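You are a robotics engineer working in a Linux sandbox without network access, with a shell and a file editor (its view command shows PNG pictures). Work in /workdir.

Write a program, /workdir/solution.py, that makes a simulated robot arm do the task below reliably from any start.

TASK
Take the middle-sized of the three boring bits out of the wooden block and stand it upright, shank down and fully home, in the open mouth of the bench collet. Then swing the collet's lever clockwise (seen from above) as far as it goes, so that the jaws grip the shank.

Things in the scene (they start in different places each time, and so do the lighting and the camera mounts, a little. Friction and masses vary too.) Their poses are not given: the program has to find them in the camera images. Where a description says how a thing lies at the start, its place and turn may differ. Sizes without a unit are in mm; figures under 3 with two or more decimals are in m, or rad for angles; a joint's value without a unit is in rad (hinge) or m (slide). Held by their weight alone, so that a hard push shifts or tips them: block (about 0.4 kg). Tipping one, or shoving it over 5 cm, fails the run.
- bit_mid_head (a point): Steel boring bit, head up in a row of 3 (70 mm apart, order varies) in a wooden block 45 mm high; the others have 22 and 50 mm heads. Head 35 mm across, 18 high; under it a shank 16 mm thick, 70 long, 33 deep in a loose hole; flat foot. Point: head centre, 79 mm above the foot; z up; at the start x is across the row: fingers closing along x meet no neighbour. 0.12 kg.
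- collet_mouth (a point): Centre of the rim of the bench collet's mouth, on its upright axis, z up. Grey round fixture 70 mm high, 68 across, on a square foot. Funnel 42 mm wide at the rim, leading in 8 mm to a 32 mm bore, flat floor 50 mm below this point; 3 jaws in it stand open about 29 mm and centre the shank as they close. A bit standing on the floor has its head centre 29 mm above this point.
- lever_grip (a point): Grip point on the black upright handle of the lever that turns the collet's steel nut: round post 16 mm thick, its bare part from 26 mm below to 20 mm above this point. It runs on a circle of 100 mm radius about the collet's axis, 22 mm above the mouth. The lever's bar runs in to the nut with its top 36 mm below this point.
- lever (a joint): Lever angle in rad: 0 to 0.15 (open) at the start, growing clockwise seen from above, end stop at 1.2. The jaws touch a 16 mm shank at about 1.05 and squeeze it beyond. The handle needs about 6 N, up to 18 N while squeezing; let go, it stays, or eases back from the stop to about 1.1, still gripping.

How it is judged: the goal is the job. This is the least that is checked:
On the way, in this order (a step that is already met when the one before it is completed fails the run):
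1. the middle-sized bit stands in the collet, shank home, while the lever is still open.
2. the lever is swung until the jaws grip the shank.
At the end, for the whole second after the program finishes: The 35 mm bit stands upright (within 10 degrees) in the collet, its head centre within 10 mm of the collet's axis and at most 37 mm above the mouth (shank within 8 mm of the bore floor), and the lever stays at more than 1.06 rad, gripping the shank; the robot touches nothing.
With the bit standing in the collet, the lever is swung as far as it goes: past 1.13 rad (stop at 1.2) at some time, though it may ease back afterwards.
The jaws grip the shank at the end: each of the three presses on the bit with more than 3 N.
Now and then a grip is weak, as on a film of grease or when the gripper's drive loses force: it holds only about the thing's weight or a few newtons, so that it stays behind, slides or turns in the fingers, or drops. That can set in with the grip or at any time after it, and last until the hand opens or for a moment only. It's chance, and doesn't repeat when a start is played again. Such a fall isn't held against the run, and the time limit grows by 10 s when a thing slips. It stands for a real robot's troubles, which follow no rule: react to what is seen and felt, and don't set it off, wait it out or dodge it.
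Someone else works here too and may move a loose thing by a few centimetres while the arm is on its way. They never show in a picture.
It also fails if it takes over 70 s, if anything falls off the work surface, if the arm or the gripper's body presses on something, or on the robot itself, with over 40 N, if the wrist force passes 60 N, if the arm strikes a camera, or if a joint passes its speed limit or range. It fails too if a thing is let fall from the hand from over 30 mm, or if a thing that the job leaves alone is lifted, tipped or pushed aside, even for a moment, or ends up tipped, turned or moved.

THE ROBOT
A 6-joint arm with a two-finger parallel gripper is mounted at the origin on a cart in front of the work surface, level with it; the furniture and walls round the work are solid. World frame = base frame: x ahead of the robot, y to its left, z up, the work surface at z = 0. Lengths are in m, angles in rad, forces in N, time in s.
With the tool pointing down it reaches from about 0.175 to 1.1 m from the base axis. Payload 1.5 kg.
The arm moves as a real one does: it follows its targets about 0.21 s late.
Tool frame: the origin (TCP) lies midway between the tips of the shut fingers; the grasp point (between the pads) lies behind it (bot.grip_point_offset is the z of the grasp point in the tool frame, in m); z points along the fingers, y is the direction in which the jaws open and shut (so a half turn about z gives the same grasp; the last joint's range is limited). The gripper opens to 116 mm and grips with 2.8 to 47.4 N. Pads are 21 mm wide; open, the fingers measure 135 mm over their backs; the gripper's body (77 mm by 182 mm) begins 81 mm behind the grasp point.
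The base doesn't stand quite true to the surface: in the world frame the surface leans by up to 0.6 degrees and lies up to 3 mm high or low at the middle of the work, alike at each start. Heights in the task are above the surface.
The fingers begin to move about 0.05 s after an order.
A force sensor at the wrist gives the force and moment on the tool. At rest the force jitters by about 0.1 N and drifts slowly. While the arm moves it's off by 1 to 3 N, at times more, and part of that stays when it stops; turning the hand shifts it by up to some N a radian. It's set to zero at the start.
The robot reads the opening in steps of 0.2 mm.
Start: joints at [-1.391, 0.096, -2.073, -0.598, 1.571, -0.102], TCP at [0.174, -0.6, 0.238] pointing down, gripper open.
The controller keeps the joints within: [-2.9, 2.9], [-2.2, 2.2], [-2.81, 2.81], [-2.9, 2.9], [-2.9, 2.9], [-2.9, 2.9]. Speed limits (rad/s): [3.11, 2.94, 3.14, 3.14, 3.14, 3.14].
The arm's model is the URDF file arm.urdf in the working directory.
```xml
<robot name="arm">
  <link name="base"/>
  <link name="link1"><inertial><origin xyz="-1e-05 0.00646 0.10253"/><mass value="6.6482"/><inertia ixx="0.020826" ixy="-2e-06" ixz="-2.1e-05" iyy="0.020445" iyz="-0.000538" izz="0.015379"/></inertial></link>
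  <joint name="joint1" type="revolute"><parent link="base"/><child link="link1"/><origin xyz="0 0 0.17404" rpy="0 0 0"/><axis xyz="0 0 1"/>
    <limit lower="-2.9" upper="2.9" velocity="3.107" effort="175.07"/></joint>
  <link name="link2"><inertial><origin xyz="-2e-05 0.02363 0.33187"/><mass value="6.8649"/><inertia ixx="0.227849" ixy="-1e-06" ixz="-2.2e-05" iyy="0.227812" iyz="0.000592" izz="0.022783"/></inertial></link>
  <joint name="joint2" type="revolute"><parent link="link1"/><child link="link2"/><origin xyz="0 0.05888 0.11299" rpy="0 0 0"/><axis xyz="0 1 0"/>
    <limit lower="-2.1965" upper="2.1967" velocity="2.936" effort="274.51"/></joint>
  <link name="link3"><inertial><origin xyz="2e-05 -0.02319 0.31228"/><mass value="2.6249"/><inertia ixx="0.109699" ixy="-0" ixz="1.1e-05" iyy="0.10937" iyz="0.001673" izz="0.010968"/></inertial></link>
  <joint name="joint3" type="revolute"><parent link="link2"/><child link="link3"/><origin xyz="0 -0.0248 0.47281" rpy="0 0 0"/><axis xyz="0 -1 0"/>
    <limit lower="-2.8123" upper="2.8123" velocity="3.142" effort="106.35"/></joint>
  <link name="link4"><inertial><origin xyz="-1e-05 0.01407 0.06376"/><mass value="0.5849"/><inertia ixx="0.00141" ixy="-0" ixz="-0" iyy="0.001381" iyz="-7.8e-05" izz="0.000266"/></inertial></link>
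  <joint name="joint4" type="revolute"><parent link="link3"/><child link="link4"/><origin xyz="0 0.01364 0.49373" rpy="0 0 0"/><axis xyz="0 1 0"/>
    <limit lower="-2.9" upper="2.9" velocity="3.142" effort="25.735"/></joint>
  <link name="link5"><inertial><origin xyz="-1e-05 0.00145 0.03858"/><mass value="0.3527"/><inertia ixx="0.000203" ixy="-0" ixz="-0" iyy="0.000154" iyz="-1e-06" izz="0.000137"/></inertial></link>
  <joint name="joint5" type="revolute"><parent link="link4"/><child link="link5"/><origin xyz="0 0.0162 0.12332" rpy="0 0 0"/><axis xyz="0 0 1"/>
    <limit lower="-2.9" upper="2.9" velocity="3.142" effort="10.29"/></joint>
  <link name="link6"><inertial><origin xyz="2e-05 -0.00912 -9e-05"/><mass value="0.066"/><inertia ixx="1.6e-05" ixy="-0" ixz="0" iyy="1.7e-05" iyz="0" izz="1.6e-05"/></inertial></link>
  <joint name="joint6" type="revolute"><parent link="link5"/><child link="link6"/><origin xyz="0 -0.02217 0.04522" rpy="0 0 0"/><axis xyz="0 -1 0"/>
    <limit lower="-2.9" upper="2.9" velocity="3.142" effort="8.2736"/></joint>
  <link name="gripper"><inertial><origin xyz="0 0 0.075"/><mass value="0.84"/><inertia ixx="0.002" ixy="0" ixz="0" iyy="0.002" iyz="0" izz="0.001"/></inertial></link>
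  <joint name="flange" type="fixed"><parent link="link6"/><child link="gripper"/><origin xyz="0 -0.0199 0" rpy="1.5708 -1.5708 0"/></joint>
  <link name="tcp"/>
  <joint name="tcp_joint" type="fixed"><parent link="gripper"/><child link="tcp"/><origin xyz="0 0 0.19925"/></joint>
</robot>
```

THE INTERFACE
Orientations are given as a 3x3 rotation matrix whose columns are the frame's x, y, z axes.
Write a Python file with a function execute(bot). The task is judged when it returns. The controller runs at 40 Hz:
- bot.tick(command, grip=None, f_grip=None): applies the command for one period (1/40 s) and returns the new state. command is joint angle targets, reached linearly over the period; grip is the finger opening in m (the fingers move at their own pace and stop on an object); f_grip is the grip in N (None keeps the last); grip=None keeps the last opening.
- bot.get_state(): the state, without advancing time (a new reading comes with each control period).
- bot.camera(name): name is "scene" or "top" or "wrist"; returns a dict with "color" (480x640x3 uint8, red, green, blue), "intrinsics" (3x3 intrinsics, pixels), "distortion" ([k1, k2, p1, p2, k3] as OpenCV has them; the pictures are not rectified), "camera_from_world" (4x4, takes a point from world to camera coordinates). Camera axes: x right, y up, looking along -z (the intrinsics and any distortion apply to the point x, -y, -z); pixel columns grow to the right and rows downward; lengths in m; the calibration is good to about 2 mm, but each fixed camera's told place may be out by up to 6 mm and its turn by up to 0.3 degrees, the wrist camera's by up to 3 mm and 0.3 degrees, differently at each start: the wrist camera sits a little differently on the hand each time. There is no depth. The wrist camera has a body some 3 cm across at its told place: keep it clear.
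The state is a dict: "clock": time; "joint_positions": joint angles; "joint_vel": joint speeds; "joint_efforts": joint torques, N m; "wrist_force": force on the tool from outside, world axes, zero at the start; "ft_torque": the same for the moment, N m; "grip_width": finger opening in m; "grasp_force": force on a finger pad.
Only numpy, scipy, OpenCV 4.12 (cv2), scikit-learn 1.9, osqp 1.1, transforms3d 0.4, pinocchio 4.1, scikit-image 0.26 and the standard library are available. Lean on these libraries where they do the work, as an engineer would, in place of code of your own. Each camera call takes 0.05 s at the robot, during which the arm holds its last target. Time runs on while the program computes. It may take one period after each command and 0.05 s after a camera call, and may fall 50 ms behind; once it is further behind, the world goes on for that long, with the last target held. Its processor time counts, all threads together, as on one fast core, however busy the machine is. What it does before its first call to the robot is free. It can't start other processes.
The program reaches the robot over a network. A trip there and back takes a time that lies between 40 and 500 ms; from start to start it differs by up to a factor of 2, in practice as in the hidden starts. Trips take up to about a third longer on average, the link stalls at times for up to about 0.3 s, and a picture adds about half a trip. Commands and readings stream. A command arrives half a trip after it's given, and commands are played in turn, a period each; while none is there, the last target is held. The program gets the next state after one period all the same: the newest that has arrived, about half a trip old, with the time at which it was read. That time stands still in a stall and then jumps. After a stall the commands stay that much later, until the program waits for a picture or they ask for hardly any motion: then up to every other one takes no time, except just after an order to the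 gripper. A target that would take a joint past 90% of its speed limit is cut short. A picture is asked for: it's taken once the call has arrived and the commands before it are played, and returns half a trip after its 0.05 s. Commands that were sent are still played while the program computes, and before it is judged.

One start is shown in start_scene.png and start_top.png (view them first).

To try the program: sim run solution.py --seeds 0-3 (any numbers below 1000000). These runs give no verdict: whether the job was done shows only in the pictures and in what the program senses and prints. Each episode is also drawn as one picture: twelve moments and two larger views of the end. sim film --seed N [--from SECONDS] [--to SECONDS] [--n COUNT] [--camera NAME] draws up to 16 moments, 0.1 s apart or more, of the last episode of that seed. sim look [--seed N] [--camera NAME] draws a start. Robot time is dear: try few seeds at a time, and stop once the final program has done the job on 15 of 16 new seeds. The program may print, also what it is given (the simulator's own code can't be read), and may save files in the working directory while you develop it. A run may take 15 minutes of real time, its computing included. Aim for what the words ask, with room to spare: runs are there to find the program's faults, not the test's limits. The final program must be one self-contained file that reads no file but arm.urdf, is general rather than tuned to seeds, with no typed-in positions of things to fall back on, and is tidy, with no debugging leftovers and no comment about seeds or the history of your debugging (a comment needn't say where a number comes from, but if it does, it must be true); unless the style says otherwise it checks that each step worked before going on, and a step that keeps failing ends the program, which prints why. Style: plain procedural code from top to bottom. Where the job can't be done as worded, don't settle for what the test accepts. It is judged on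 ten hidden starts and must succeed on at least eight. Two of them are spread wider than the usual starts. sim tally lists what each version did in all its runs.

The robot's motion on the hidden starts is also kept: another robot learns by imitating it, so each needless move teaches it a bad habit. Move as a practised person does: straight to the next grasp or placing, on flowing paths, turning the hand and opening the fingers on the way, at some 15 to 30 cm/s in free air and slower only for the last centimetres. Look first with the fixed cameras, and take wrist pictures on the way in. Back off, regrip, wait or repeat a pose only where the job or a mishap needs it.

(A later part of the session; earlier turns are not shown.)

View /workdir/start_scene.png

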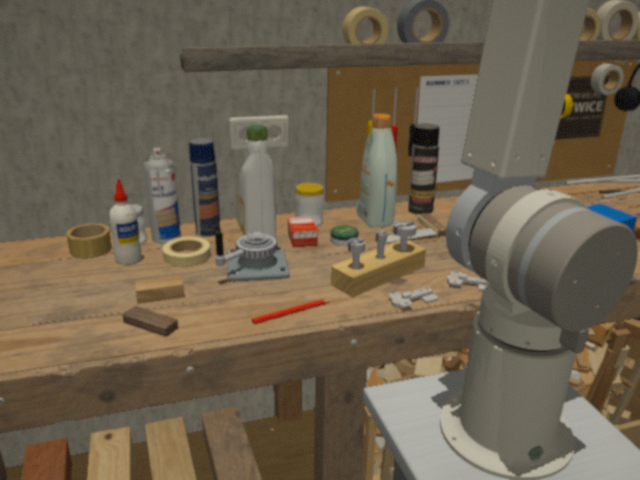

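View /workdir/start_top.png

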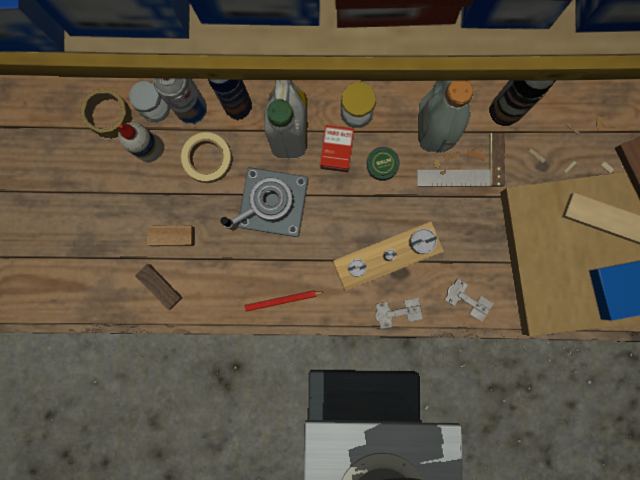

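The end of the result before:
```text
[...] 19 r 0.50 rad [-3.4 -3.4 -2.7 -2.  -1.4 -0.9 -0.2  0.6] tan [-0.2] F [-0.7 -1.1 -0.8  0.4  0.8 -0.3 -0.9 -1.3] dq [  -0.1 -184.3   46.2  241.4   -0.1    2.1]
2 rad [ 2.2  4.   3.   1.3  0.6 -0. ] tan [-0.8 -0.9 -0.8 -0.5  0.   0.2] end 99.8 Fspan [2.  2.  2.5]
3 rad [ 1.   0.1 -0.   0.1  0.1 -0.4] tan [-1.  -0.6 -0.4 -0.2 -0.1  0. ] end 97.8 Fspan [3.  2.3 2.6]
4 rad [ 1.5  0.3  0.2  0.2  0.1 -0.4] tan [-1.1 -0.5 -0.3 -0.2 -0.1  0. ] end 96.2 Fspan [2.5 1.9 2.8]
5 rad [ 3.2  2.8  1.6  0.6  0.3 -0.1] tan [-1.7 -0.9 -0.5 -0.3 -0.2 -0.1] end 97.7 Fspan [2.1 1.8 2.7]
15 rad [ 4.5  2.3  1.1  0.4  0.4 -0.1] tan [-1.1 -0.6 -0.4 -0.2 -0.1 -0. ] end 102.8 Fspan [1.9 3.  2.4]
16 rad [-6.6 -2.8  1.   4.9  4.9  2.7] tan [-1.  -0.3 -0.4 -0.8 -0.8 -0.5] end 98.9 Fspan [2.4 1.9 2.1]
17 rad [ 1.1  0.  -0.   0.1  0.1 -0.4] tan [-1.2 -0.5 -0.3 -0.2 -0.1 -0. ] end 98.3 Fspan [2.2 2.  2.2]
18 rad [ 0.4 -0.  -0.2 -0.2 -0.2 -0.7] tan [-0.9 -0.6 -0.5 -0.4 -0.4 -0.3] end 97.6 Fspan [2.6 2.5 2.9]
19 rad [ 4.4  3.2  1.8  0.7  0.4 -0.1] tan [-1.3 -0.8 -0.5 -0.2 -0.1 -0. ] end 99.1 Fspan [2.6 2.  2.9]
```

```bash
cd /workdir; sed -n '/^def pick_again/,$p' solution.py; sed -n 15,48p solution.py; awk 'length>120{print FNR" "length}' solution.py; python3 -m pyflakes solution.py 2>&1 | head; sim run solution.py --seeds 1000-1007
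```

```text
def pick_again(arm, scene):
    """After a slip or a missed grasp, find out where the bit is and grip it; returns the grasp, or None."""
    here, grasp = measured_position(arm), None
    if apart(here, scene.row.head) < 0.03:
        grasp = pick_from_block(arm, scene)
    elif apart(here, scene.collet.axis) < 0.012:
        grasp = pick_from_collet(arm, scene)
    if grasp:
        return grasp
    order_grip(arm, WIDE_OPENING)
    if not scene.collet.seen_close:  # needed now, as a fallen bit is brought there with a leaning hand
        fly_to(arm, at_height(scene.collet.axis, CARRY_Z), choose_collet_rotation(arm, scene, 0.0), end_speed=0.0)
        refine_collet(take_picture(arm, "wrist"), scene.collet)
    aside = at_height(0.6 * arm.start[:2] + 0.4 * scene.row.head, arm.start[2])
    fly_to(arm, aside, hand_rotation(azimuth(aside) - 0.7), end_speed=0.0)
    view = take_picture(arm, "top")
    row = find_row(view)
    if row:
        scene.row = row
        return pick_from_block(arm, scene)
    fallen = find_lying_bit(view, scene.view)
    if fallen:
        print(f"The bit has fallen over at {np.round(fallen[0], 3)}.")
        return pick_lying(arm, scene, lying_bit(scene, *fallen))
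    return pick_from_collet(arm, scene)


def contact_point(arm, before, z):
    """Where the line of the force felt since the state `before` passes through height z."""
    force, moment = (np.subtract(arm.state[key], before[key]) for key in ("wrist_force", "ft_torque"))
    point = frame_pose(arm.state["joint_positions"], FLANGE)[:3, 3] + np.cross(force, moment) / (force @ force)
    return point + force * (z - point[2]) / force[2]


def carry_to_collet(arm, scene, grasp):
    """Lift the bit over its neighbours and bring its foot above the mouth; False if it slips on the way."""
    lean, offset = grasp
    rotation = choose_collet_rotation(arm, scene, lean)
    here, there = arm.position, at_height(scene.collet.axis, OVER_MOUTH_Z) - rotation @ offset
    # Friction in the reversing joints draws a rising hand towards the base, which would drag the block along.
    drift = RISE_DRIFT * heading(azimuth(here))
    above = at_height(here + drift, CARRY_Z)
    corners = [here + 0.6 * drift + 0.007 * UP, here + drift + 0.022 * UP, here + drift + 0.045 * UP, above,
               at_height(0.75 * above + 0.25 * there, CARRY_Z), at_height(there, CARRY_Z), there]
    if move(arm, corners, rotation, end_speed=0.05, turn=(0.2, 0.9), until=lambda: not holds(arm)):
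        return False
    if lean == 0:  # a leaning hand hides the collet
        refine_collet(take_picture(arm, "wrist"), scene.collet)
    return True


def seat_bit(arm, scene, grasp):
    """Lower the bit until it is felt to stand on the floor of the bore; False if it slips first."""
    aim = at_height(scene.collet.axis, 0.0) - arm.rotation @ grasp[1]
    for _ in range(TRIES):
        before, bumped = arm.state, pushed_up(arm, BUMP_FORCE)
        if arm.position[2] > aim[2] + HEAD_Z_IN_COLLET + 0.005:
            move(arm, [aim + z * UP for z in (0.165, 0.15, HEAD_Z_IN_COLLET + 0.005)], speed=0.1, end_speed=0.02,
                 until=lambda: bumped() or not holds(arm))
        if not bumped():
            home = pushed_up(arm, HOME_FORCE)
            move(arm, [aim + (HEAD_Z_IN_COLLET - 0.011) * UP], speed=0.015, until=lambda: home() or not holds(arm))
        if not holds(arm):
            return False
        if measured_position(arm)[2] < aim[2] + HEAD_Z_IN_COLLET + 0.025:
            return True
        print("The foot has met the collet's rim.")
        if bumped():
            miss = at_height(contact_point(arm, before, MOUTH_Z)[:2] - scene.collet.axis, 0.0)
            aim -= miss * min(0.7, 0.02 / np.linalg.norm(miss))
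        move(arm, [at_height(arm.position, 0.165), aim + OVER_MOUTH_Z * UP])
        arrive(arm, lambda: False)
    raise Failure("the bit does not go into the collet")


def put_bit_in_collet(arm, scene):
    grasp = pick_from_block(arm, scene)
    for tries_left in reversed(range(TRIES)):
        if grasp:
            in_collet = apart(arm.position, scene.collet.axis) < 0.005
            if (in_collet or carry_to_collet(arm, scene, grasp)) and seat_bit(arm, scene, grasp):
                let_go(arm, BIT_OPENING + 0.006)
                print(f"The bit stands home in the collet at {arm.state['clock']:.1f} s.")
                return
            print(f"The bit has slipped from the fingers at {arm.state['clock']:.1f} s.")
        if tries_left:
            grasp = pick_again(arm, scene)
    raise Failure("the bit could not be brought to the collet")


def reach_for_post(arm, scene):
    """Come down round the lever's post, looking at it on the way; False if that fails."""
    collet, style = scene.collet, scene.lever_style
    fly_to(arm, post_position(collet, collet.lever, LOOK_Z - 0.01), hand_rotation(collet.lever + style[0]))
    if not refine_lever(take_picture(arm, "wrist"), collet):
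        print("The wrist camera does not find the lever's post.")
        return False
    post, rotation = lever_pose(collet, collet.lever, style)
    order_grip(arm, POST_OPENING)
    bumped = pushed_up(arm, BUMP_FORCE)
    corners = [at_height(post, 0.132), at_height(post, 0.12), post]
    if move(arm, corners, rotation, speed=APPROACH_SPEED, until=bumped):
        return False
    if not arrive(arm, bumped, 0.015):
        return False
    order_grip(arm, POST_HOLD, POST_SQUEEZE)
    return hold(arm, 1.5, lambda: arm.state["grip_width"] < POST_HOLD + 0.003)


def swing_lever(arm, scene, open_angle):
    """Push the post round until it is felt to stop; False if the fingers give way or lose it first."""
    collet, rest_force = scene.collet, np.array(arm.state["wrist_force"])
    angles = np.linspace(collet.lever, open_angle - LEVER_TRAVEL - 0.22, 200)
    points, rotations = zip(*(lever_pose(collet, angle, scene.lever_style) for angle in angles))
    squeezing = open_angle - angles > LEVER_TRAVEL - LEVER_START_MAX + 0.03

    def post_angle():
        angle = azimuth(measured_position(arm)[:2] - collet.axis)
        play = (arm.state["grip_width"] / 2 - POST_RADIUS) / LEVER_RADIUS
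        return open_angle + wrap(angle - open_angle) + play

    def resistance():
        """The wrist's reading, which drifts, or the fingers' own, which is the mean of the two pads."""
        at_wrist = (arm.state["wrist_force"] - rest_force) @ heading(post_angle() + np.pi / 2)
        return max(at_wrist, 2 * arm.state["grasp_force"])

    def at_stop(force):
        return resistance() > force and open_angle - post_angle() > LEVER_TRAVEL - LEVER_START_MAX - 0.06

    def ended():
        return (at_stop(STOP_FORCE) or arm.state["grip_width"] > POST_HOLD + 0.005
                or np.linalg.norm(arm.state["wrist_force"]) > 42)

    speeds = np.where(squeezing, 0.025, 0.15)
    if not follow(arm, np.array(points), Rotation.from_matrix(rotations), speeds, until=ended):
        hold(arm, 0.6, ended)
    collet.lever = post_angle()
    print(f"The lever was swung by {open_angle - collet.lever:.2f} rad, against {resistance():.0f} N at the end.")
    return at_stop(STOP_FORCE - 2)


def tighten_collet(arm, scene):
    collet, open_angle = scene.collet, None
    for _ in range(TRIES):
        if not reach_for_post(arm, scene):
            let_go(arm, HALF_OPENING)
            continue
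        open_angle = collet.lever if open_angle is None else open_angle
        at_stop = swing_lever(arm, scene, open_angle)
        let_go(arm, np.clip(arm.state["grip_width"] + 0.04, HALF_OPENING, WIDE_OPENING))
        if at_stop:
            stop_angle = collet.lever
            hold(arm, 0.5, lambda: arm.state["grip_width"] > 0.045)
            move(arm, [at_height(arm.position, LOOK_Z + 0.02)])
            collet.lever += 0.05
            if refine_lever(take_picture(arm, "wrist"), collet) and collet.lever - stop_angle < 0.17:
                print(f"Done: let go, the lever rests {collet.lever - stop_angle:.2f} rad short of its stop.")
                return
    raise Failure("the lever could not be brought to its stop")


def execute(bot):
    arm = connect(bot)
    try:
        scene = survey(arm)
        put_bit_in_collet(arm, scene)
        tighten_collet(arm, scene)
    except Failure as failure:
        print(f"Stopped: {failure}.")

# Sizes of the things; heights are above the work surface.
HEAD_RADII = (0.011, 0.0175, 0.025)
HEAD_RADIUS, HEAD_HEIGHT = HEAD_RADII[1], 0.018
SHANK_RADIUS, HEAD_ABOVE_FOOT = 0.008, 0.079
BIT_PITCH, BLOCK_TOP, BLOCK_HALF_WIDTH = 0.070, 0.045, 0.032
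HEAD_Z_IN_BLOCK, HEAD_Z_IN_COLLET = 0.091, 0.099
HEAD_Z_LYING = 0.0185  # resting on the rims of its head and its foot
MOUTH_Z, NUT_RADIUS = 0.070, 0.045
FOOT_HALF, FOOT_Z = 0.0645, 0.012
LEVER_RADIUS, LEVER_TRAVEL, LEVER_START_MAX = 0.100, 1.2, 0.15
POST_RADIUS, POST_BOTTOM, POST_TOP = 0.008, 0.066, 0.112

# How the job is done; heights are those of the grasp point between the pads.
PERIOD = 1 / 40
TRAVEL_SPEED, APPROACH_SPEED, ACCELERATION, TURN_RATE = 0.28, 0.12, 0.7, 1.3
LOOK_Z, CARRY_Z, OVER_MOUTH_Z, POST_GRIP_Z = 0.15, 0.21, 0.175, 0.095
WIDE_OPENING, HALF_OPENING, BIT_OPENING, POST_OPENING = 0.116, 0.075, 0.054, 0.040
POST_HOLD = 2 * POST_RADIUS + 0.002  # a little play, as on a crank: clamped pads would strain the lever sideways
BIT_SQUEEZE, POST_SQUEEZE = 20.0, 12.5
BUMP_FORCE, HOME_FORCE, STOP_FORCE = 12.0, 4.0, 21.5
RISE_DRIFT = 0.007
TRIES = 4
WORK_AREA = np.array([[0.25, -0.45], [0.85, 0.60]])  # what is searched in the overhead picture
MAP_CELL = 0.004
UP = np.array([0.0, 0.0, 1.0])

MODEL = pin.buildModelFromUrdf("arm.urdf")
DATA = MODEL.createData()
TCP, FLANGE = MODEL.getFrameId("tcp"), MODEL.getFrameId("gripper")


class Failure(Exception):
    """A step that cannot be completed."""
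seed 1000: ran (15.52 s)
  peaks (forces smoothed over 0.04 s; joint_speed as a share of its limit): {'wrist_N': 34.72, 'joint_speed': 0.43}
  printed:
    The bit stands home in the collet at 9.0 s.
    The lever was swung by 1.16 rad, against 22 N at the end.
    Done: let go, the lever rests 0.08 rad short of its stop.
seed 1001: ran (14.87 s)
  peaks (forces smoothed over 0.04 s; joint_speed as a share of its limit): {'wrist_N': 35.07, 'joint_speed': 0.4}
  printed:
    The bit stands home in the collet at 8.2 s.
    The lever was swung by 1.17 rad, against 22 N at the end.
    Done: let go, the lever rests 0.09 rad short of its stop.
seed 1002: ran (14.54 s)
  peaks (forces smoothed over 0.04 s; joint_speed as a share of its limit): {'wrist_N': 32.0, 'joint_speed': 0.39}
  printed:
    The bit stands home in the collet at 8.0 s.
    The lever was swung by 1.20 rad, against 23 N at the end.
    Done: let go, the lever rests 0.08 rad short of its stop.
seed 1003: ran (14.09 s)
  peaks (forces smoothed over 0.04 s; joint_speed as a share of its limit): {'wrist_N': 34.86, 'joint_speed': 0.4}
  printed:
    The bit stands home in the collet at 8.0 s.
    The lever was swung by 1.07 rad, against 24 N at the end.
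    Done: let go, the lever rests 0.08 rad short of its stop.
seed 1004: ran (13.44 s)
  peaks (forces smoothed over 0.04 s; joint_speed as a share of its limit): {'wrist_N': 31.84, 'joint_speed': 0.4}
  printed:
    The bit stands home in the collet at 7.3 s.
    The lever was swung by 1.08 rad, against 23 N at the end.
    Done: let go, the lever rests 0.08 rad short of its stop.
seed 1005: ran (14.17 s)
  peaks (forces smoothed over 0.04 s; joint_speed as a share of its limit): {'wrist_N': 34.62, 'joint_speed': 0.4}
  printed:
    The bit stands home in the collet at 8.0 s.
    The lever was swung by 1.08 rad, against 22 N at the end.
    Done: let go, the lever rests 0.08 rad short of its stop.
seed 1006: ran (14.0 s)
  peaks (forces smoothed over 0.04 s; joint_speed as a share of its limit): {'wrist_N': 35.25, 'joint_speed': 0.38}
  printed:
    The bit stands home in the collet at 7.9 s.
    The lever was swung by 1.07 rad, against 24 N at the end.
    Done: let go, the lever rests 0.08 rad short of its stop.
seed 1007: ran (15.92 s)
  peaks (forces smoothed over 0.04 s; joint_speed as a share of its limit): {'wrist_N': 32.58, 'joint_speed': 0.46}
  printed:
    The bit stands home in the collet at 9.3 s.
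    The lever was swung by 1.07 rad, against 23 N at the end.
    Done: let go, the lever rests 0.07 rad short of its stop.
seed 1000 drawn, picture: /workdir/pics/film_30_1000.png
seed 1001 drawn, picture: /workdir/pics/film_30_1001.png
seed 1002 drawn, picture: /workdir/pics/film_30_1002.png
seed 1003 drawn, picture: /workdir/pics/film_30_1003.png
seed 1004 drawn, picture: /workdir/pics/film_30_1004.png
seed 1005 drawn, picture: /workdir/pics/film_30_1005.png
seed 1006 drawn, picture: /workdir/pics/film_30_1006.png
seed 1007 drawn, picture: /workdir/pics/film_30_1007.png
8 run
```

```bash
cd /workdir; sim run solution.py --seeds 1008-1015 | grep -v drawn; python3 -c "
import cv2,glob,numpy as np
ims=[]
for s in range(1000,1016):
    im=cv2.imread(glob.glob(f'pics/film_*_{s}.png')[0]); ims.append(np.hstack([im[675:975,130:450],im[775:1075,690:1090]]))
ims+=[ims[0]*0]*2
cv2.imwrite('dev/m.png',np.vstack([np.hstack(ims[i*3:i*3+3]) for i in range(6)]))"
```

View /workdir/dev/m.png

```text
seed 1008: ran (14.5 s)
  peaks (forces smoothed over 0.04 s; joint_speed as a share of its limit): {'wrist_N': 33.25, 'joint_speed': 0.41}
  printed:
    The bit stands home in the collet at 8.1 s.
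    The lever was swung by 1.15 rad, against 22 N at the end.
    Done: let go, the lever rests 0.08 rad short of its stop.
seed 1009: ran (14.59 s)
  peaks (forces smoothed over 0.04 s; joint_speed as a share of its limit): {'wrist_N': 36.17, 'joint_speed': 0.39}
  printed:
    The bit stands home in the collet at 8.1 s.
    The lever was swung by 1.16 rad, against 22 N at the end.
    Done: let go, the lever rests 0.09 rad short of its stop.
seed 1010: ran (14.98 s)
  peaks (forces smoothed over 0.04 s; joint_speed as a share of its limit): {'wrist_N': 33.26, 'joint_speed': 0.41}
  printed:
    The bit stands home in the collet at 8.4 s.
    The lever was swung by 1.18 rad, against 28 N at the end.
    Done: let go, the lever rests 0.08 rad short of its stop.
seed 1011: ran (15.19 s)
  peaks (forces smoothed over 0.04 s; joint_speed as a share of its limit): {'wrist_N': 32.84, 'joint_speed': 0.47}
  printed:
    The bit stands home in the collet at 8.9 s.
    The lever was swung by 1.12 rad, against 24 N at the end.
    Done: let go, the lever rests 0.08 rad short of its stop.
seed 1012: ran (14.82 s)
  peaks (forces smoothed over 0.04 s; joint_speed as a share of its limit): {'wrist_N': 33.1, 'joint_speed': 0.42}
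  printed:
    The bit stands home in the collet at 8.4 s.
    The lever was swung by 1.17 rad, against 26 N at the end.
    Done: let go, the lever rests 0.08 rad short of its stop.
seed 1013: ran (15.02 s)
  peaks (forces smoothed over 0.04 s; joint_speed as a share of its limit): {'wrist_N': 34.22, 'joint_speed': 0.41}
  printed:
    The bit stands home in the collet at 8.5 s.
    The lever was swung by 1.16 rad, against 22 N at the end.
    Done: let go, the lever rests 0.08 rad short of its stop.
seed 1014: ran (14.77 s)
  peaks (forces smoothed over 0.04 s; joint_speed as a share of its limit): {'wrist_N': 29.05, 'joint_speed': 0.38}
  printed:
    The bit stands home in the collet at 8.2 s.
    The lever was swung by 1.19 rad, against 23 N at the end.
    Done: let go, the lever rests 0.09 rad short of its stop.
seed 1015: ran (14.26 s)
  peaks (forces smoothed over 0.04 s; joint_speed as a share of its limit): {'wrist_N': 32.93, 'joint_speed': 0.4}
  printed:
    The bit stands home in the collet at 8.2 s.
    The lever was swung by 1.09 rad, against 23 N at the end.
    Done: let go, the lever rests 0.08 rad short of its stop.
8 run
```

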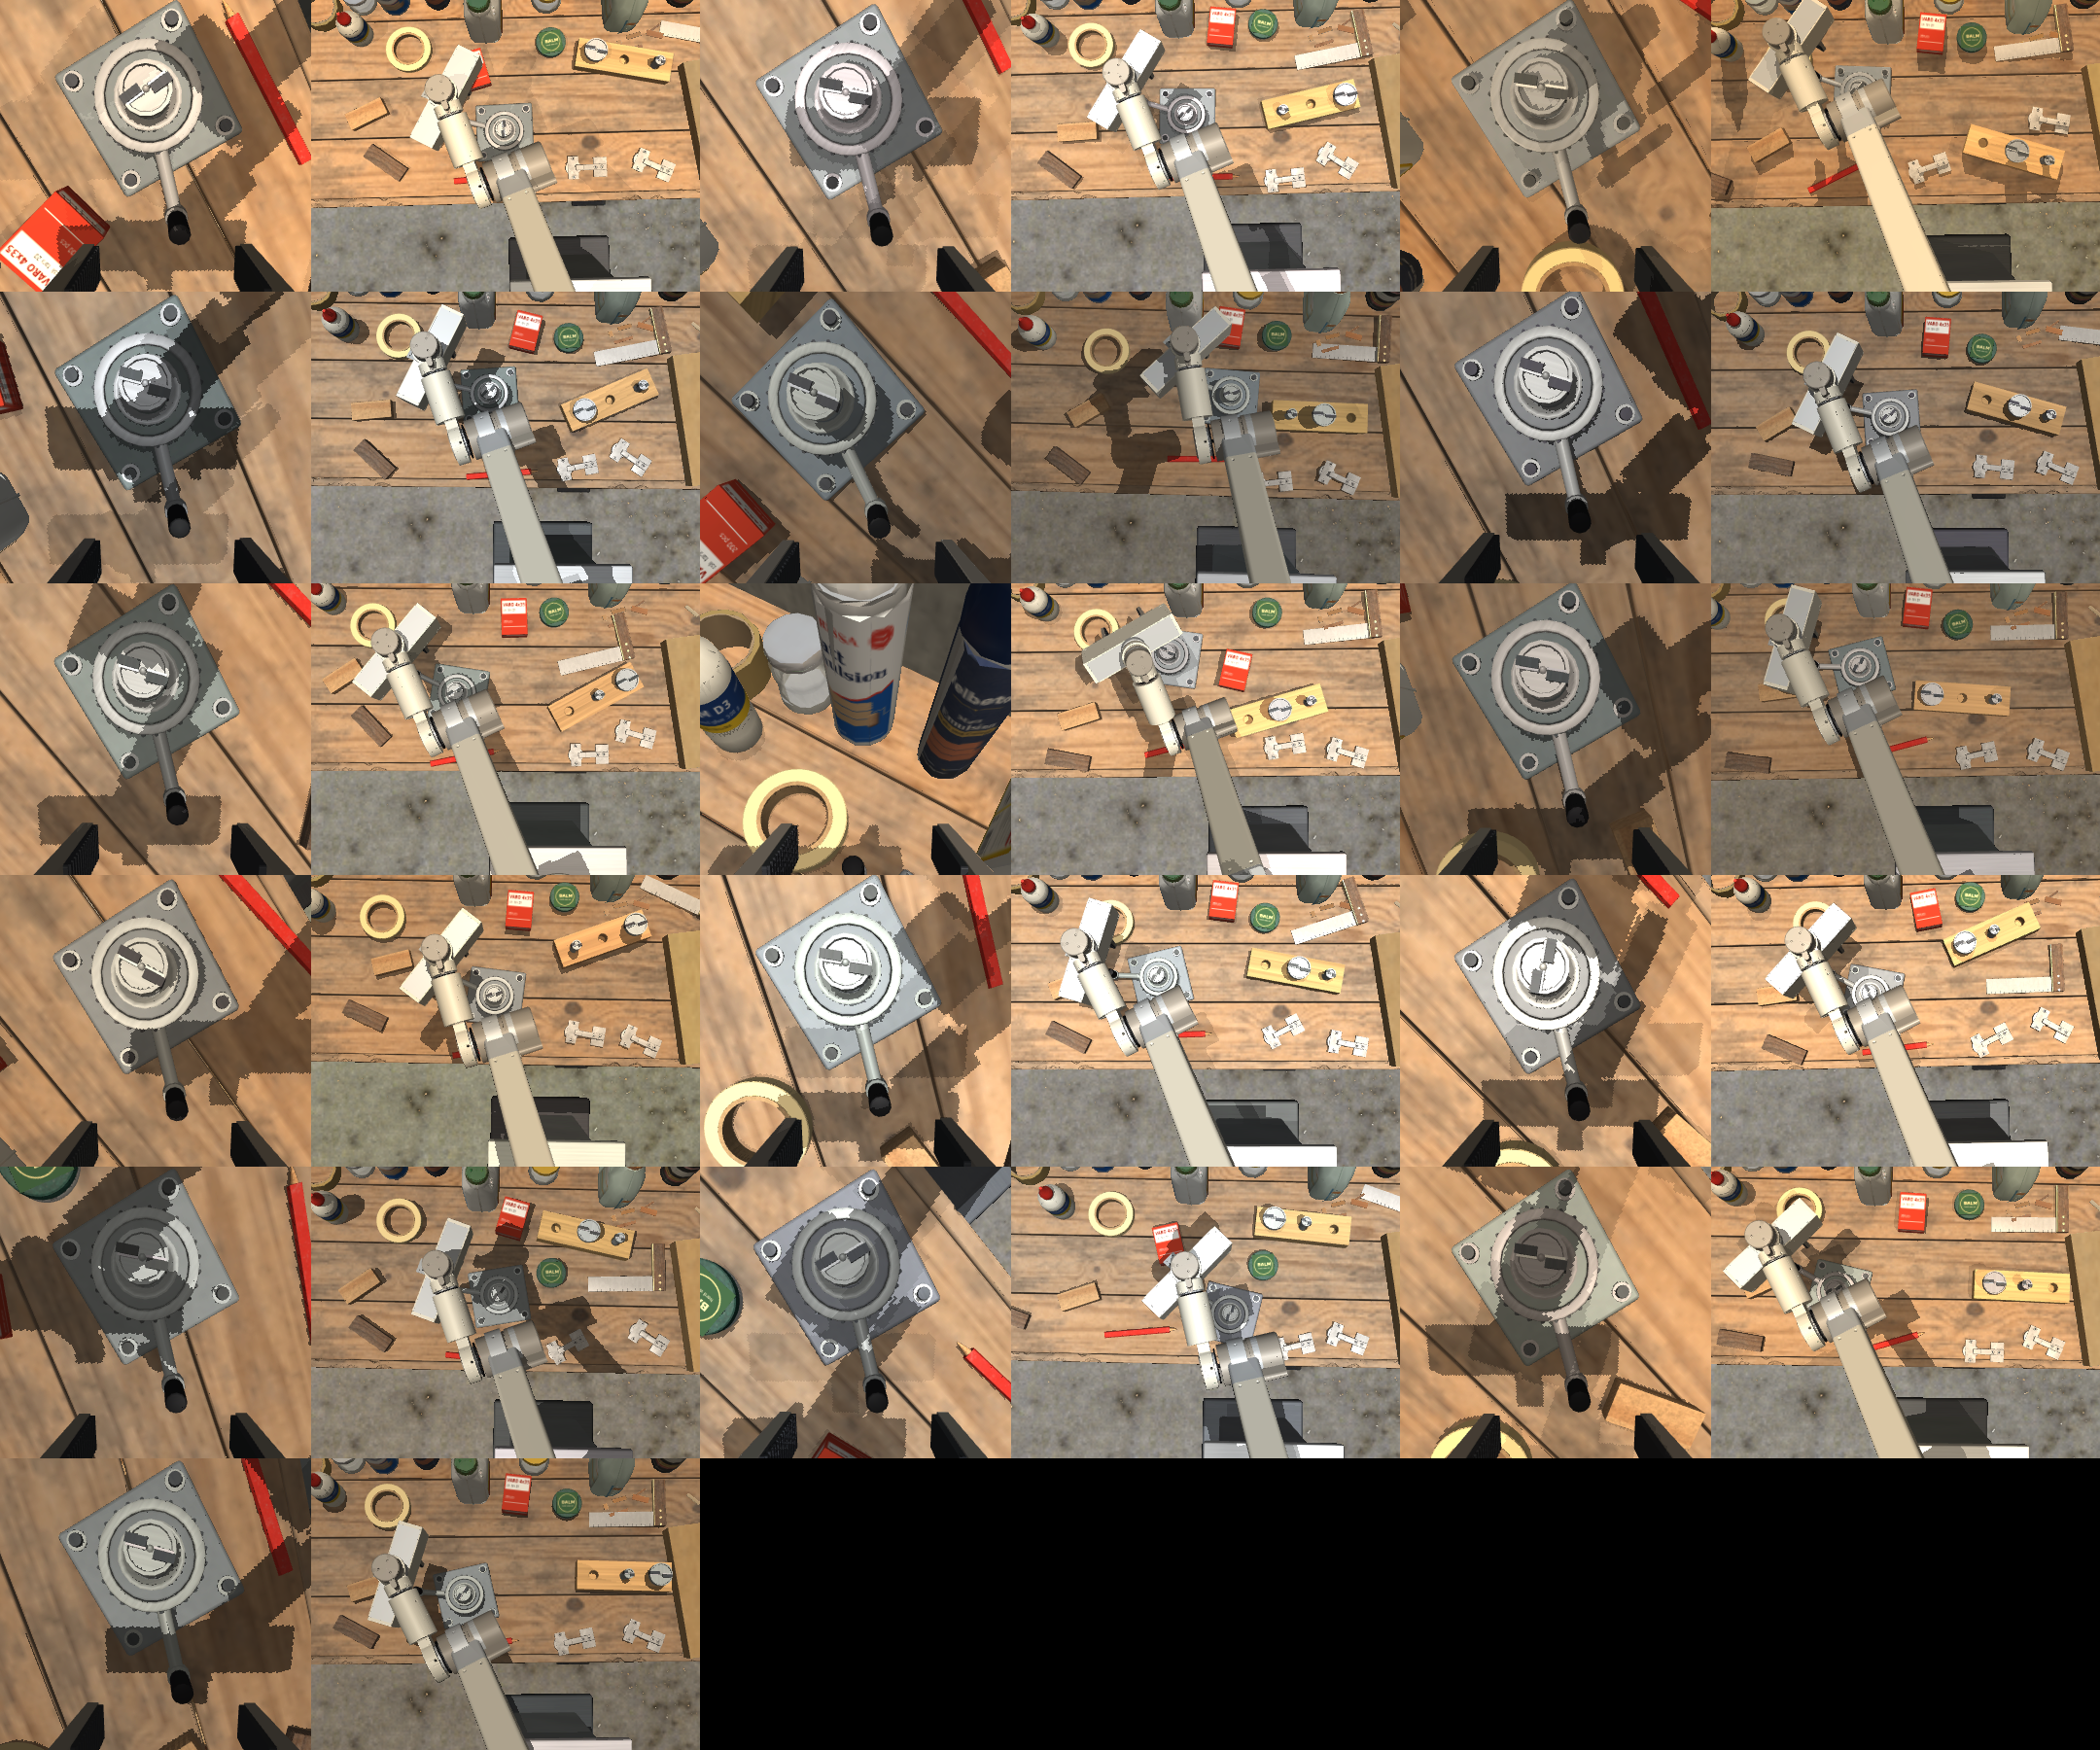

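```bash
cd /workdir; p=$(sim film --seed 1007 --from 6 --to 15 --n 12 --camera top | awk '{print $NF}'); cp $p dev/m.png; sim tally | tail -25; rm -rf __pycache__
```

View /workdir/dev/m.png

```text
version 1, dev/probe.py: 1 runs, on seeds 0; peak wrist force 0 N, highest fall 0 mm, largest shift of a thing to be left alone 0 mm
version 2, dev/explore.py: 1 runs, on seeds 0; peak wrist force 1 N, highest fall 0 mm, largest shift of a thing to be left alone 0 mm
version 3, dev/rec.py: 20 runs, on seeds 0-5,7,10,12,18,44,57,63,68; peak wrist force 48 N, highest fall 96 mm, largest shift of a thing to be left alone 23 mm
version 4, solution.py as it stands: 16 runs, on seeds 1000-1015; peak wrist force 36 N, highest fall 0 mm, largest shift of a thing to be left alone 3 mm
```

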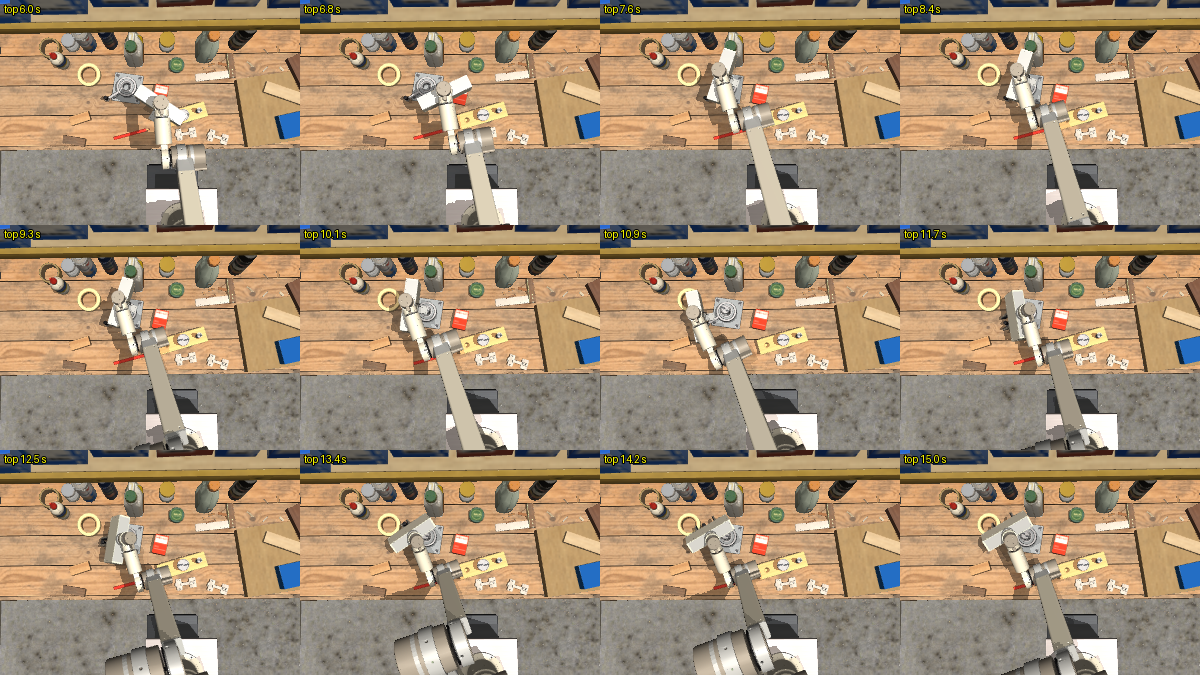

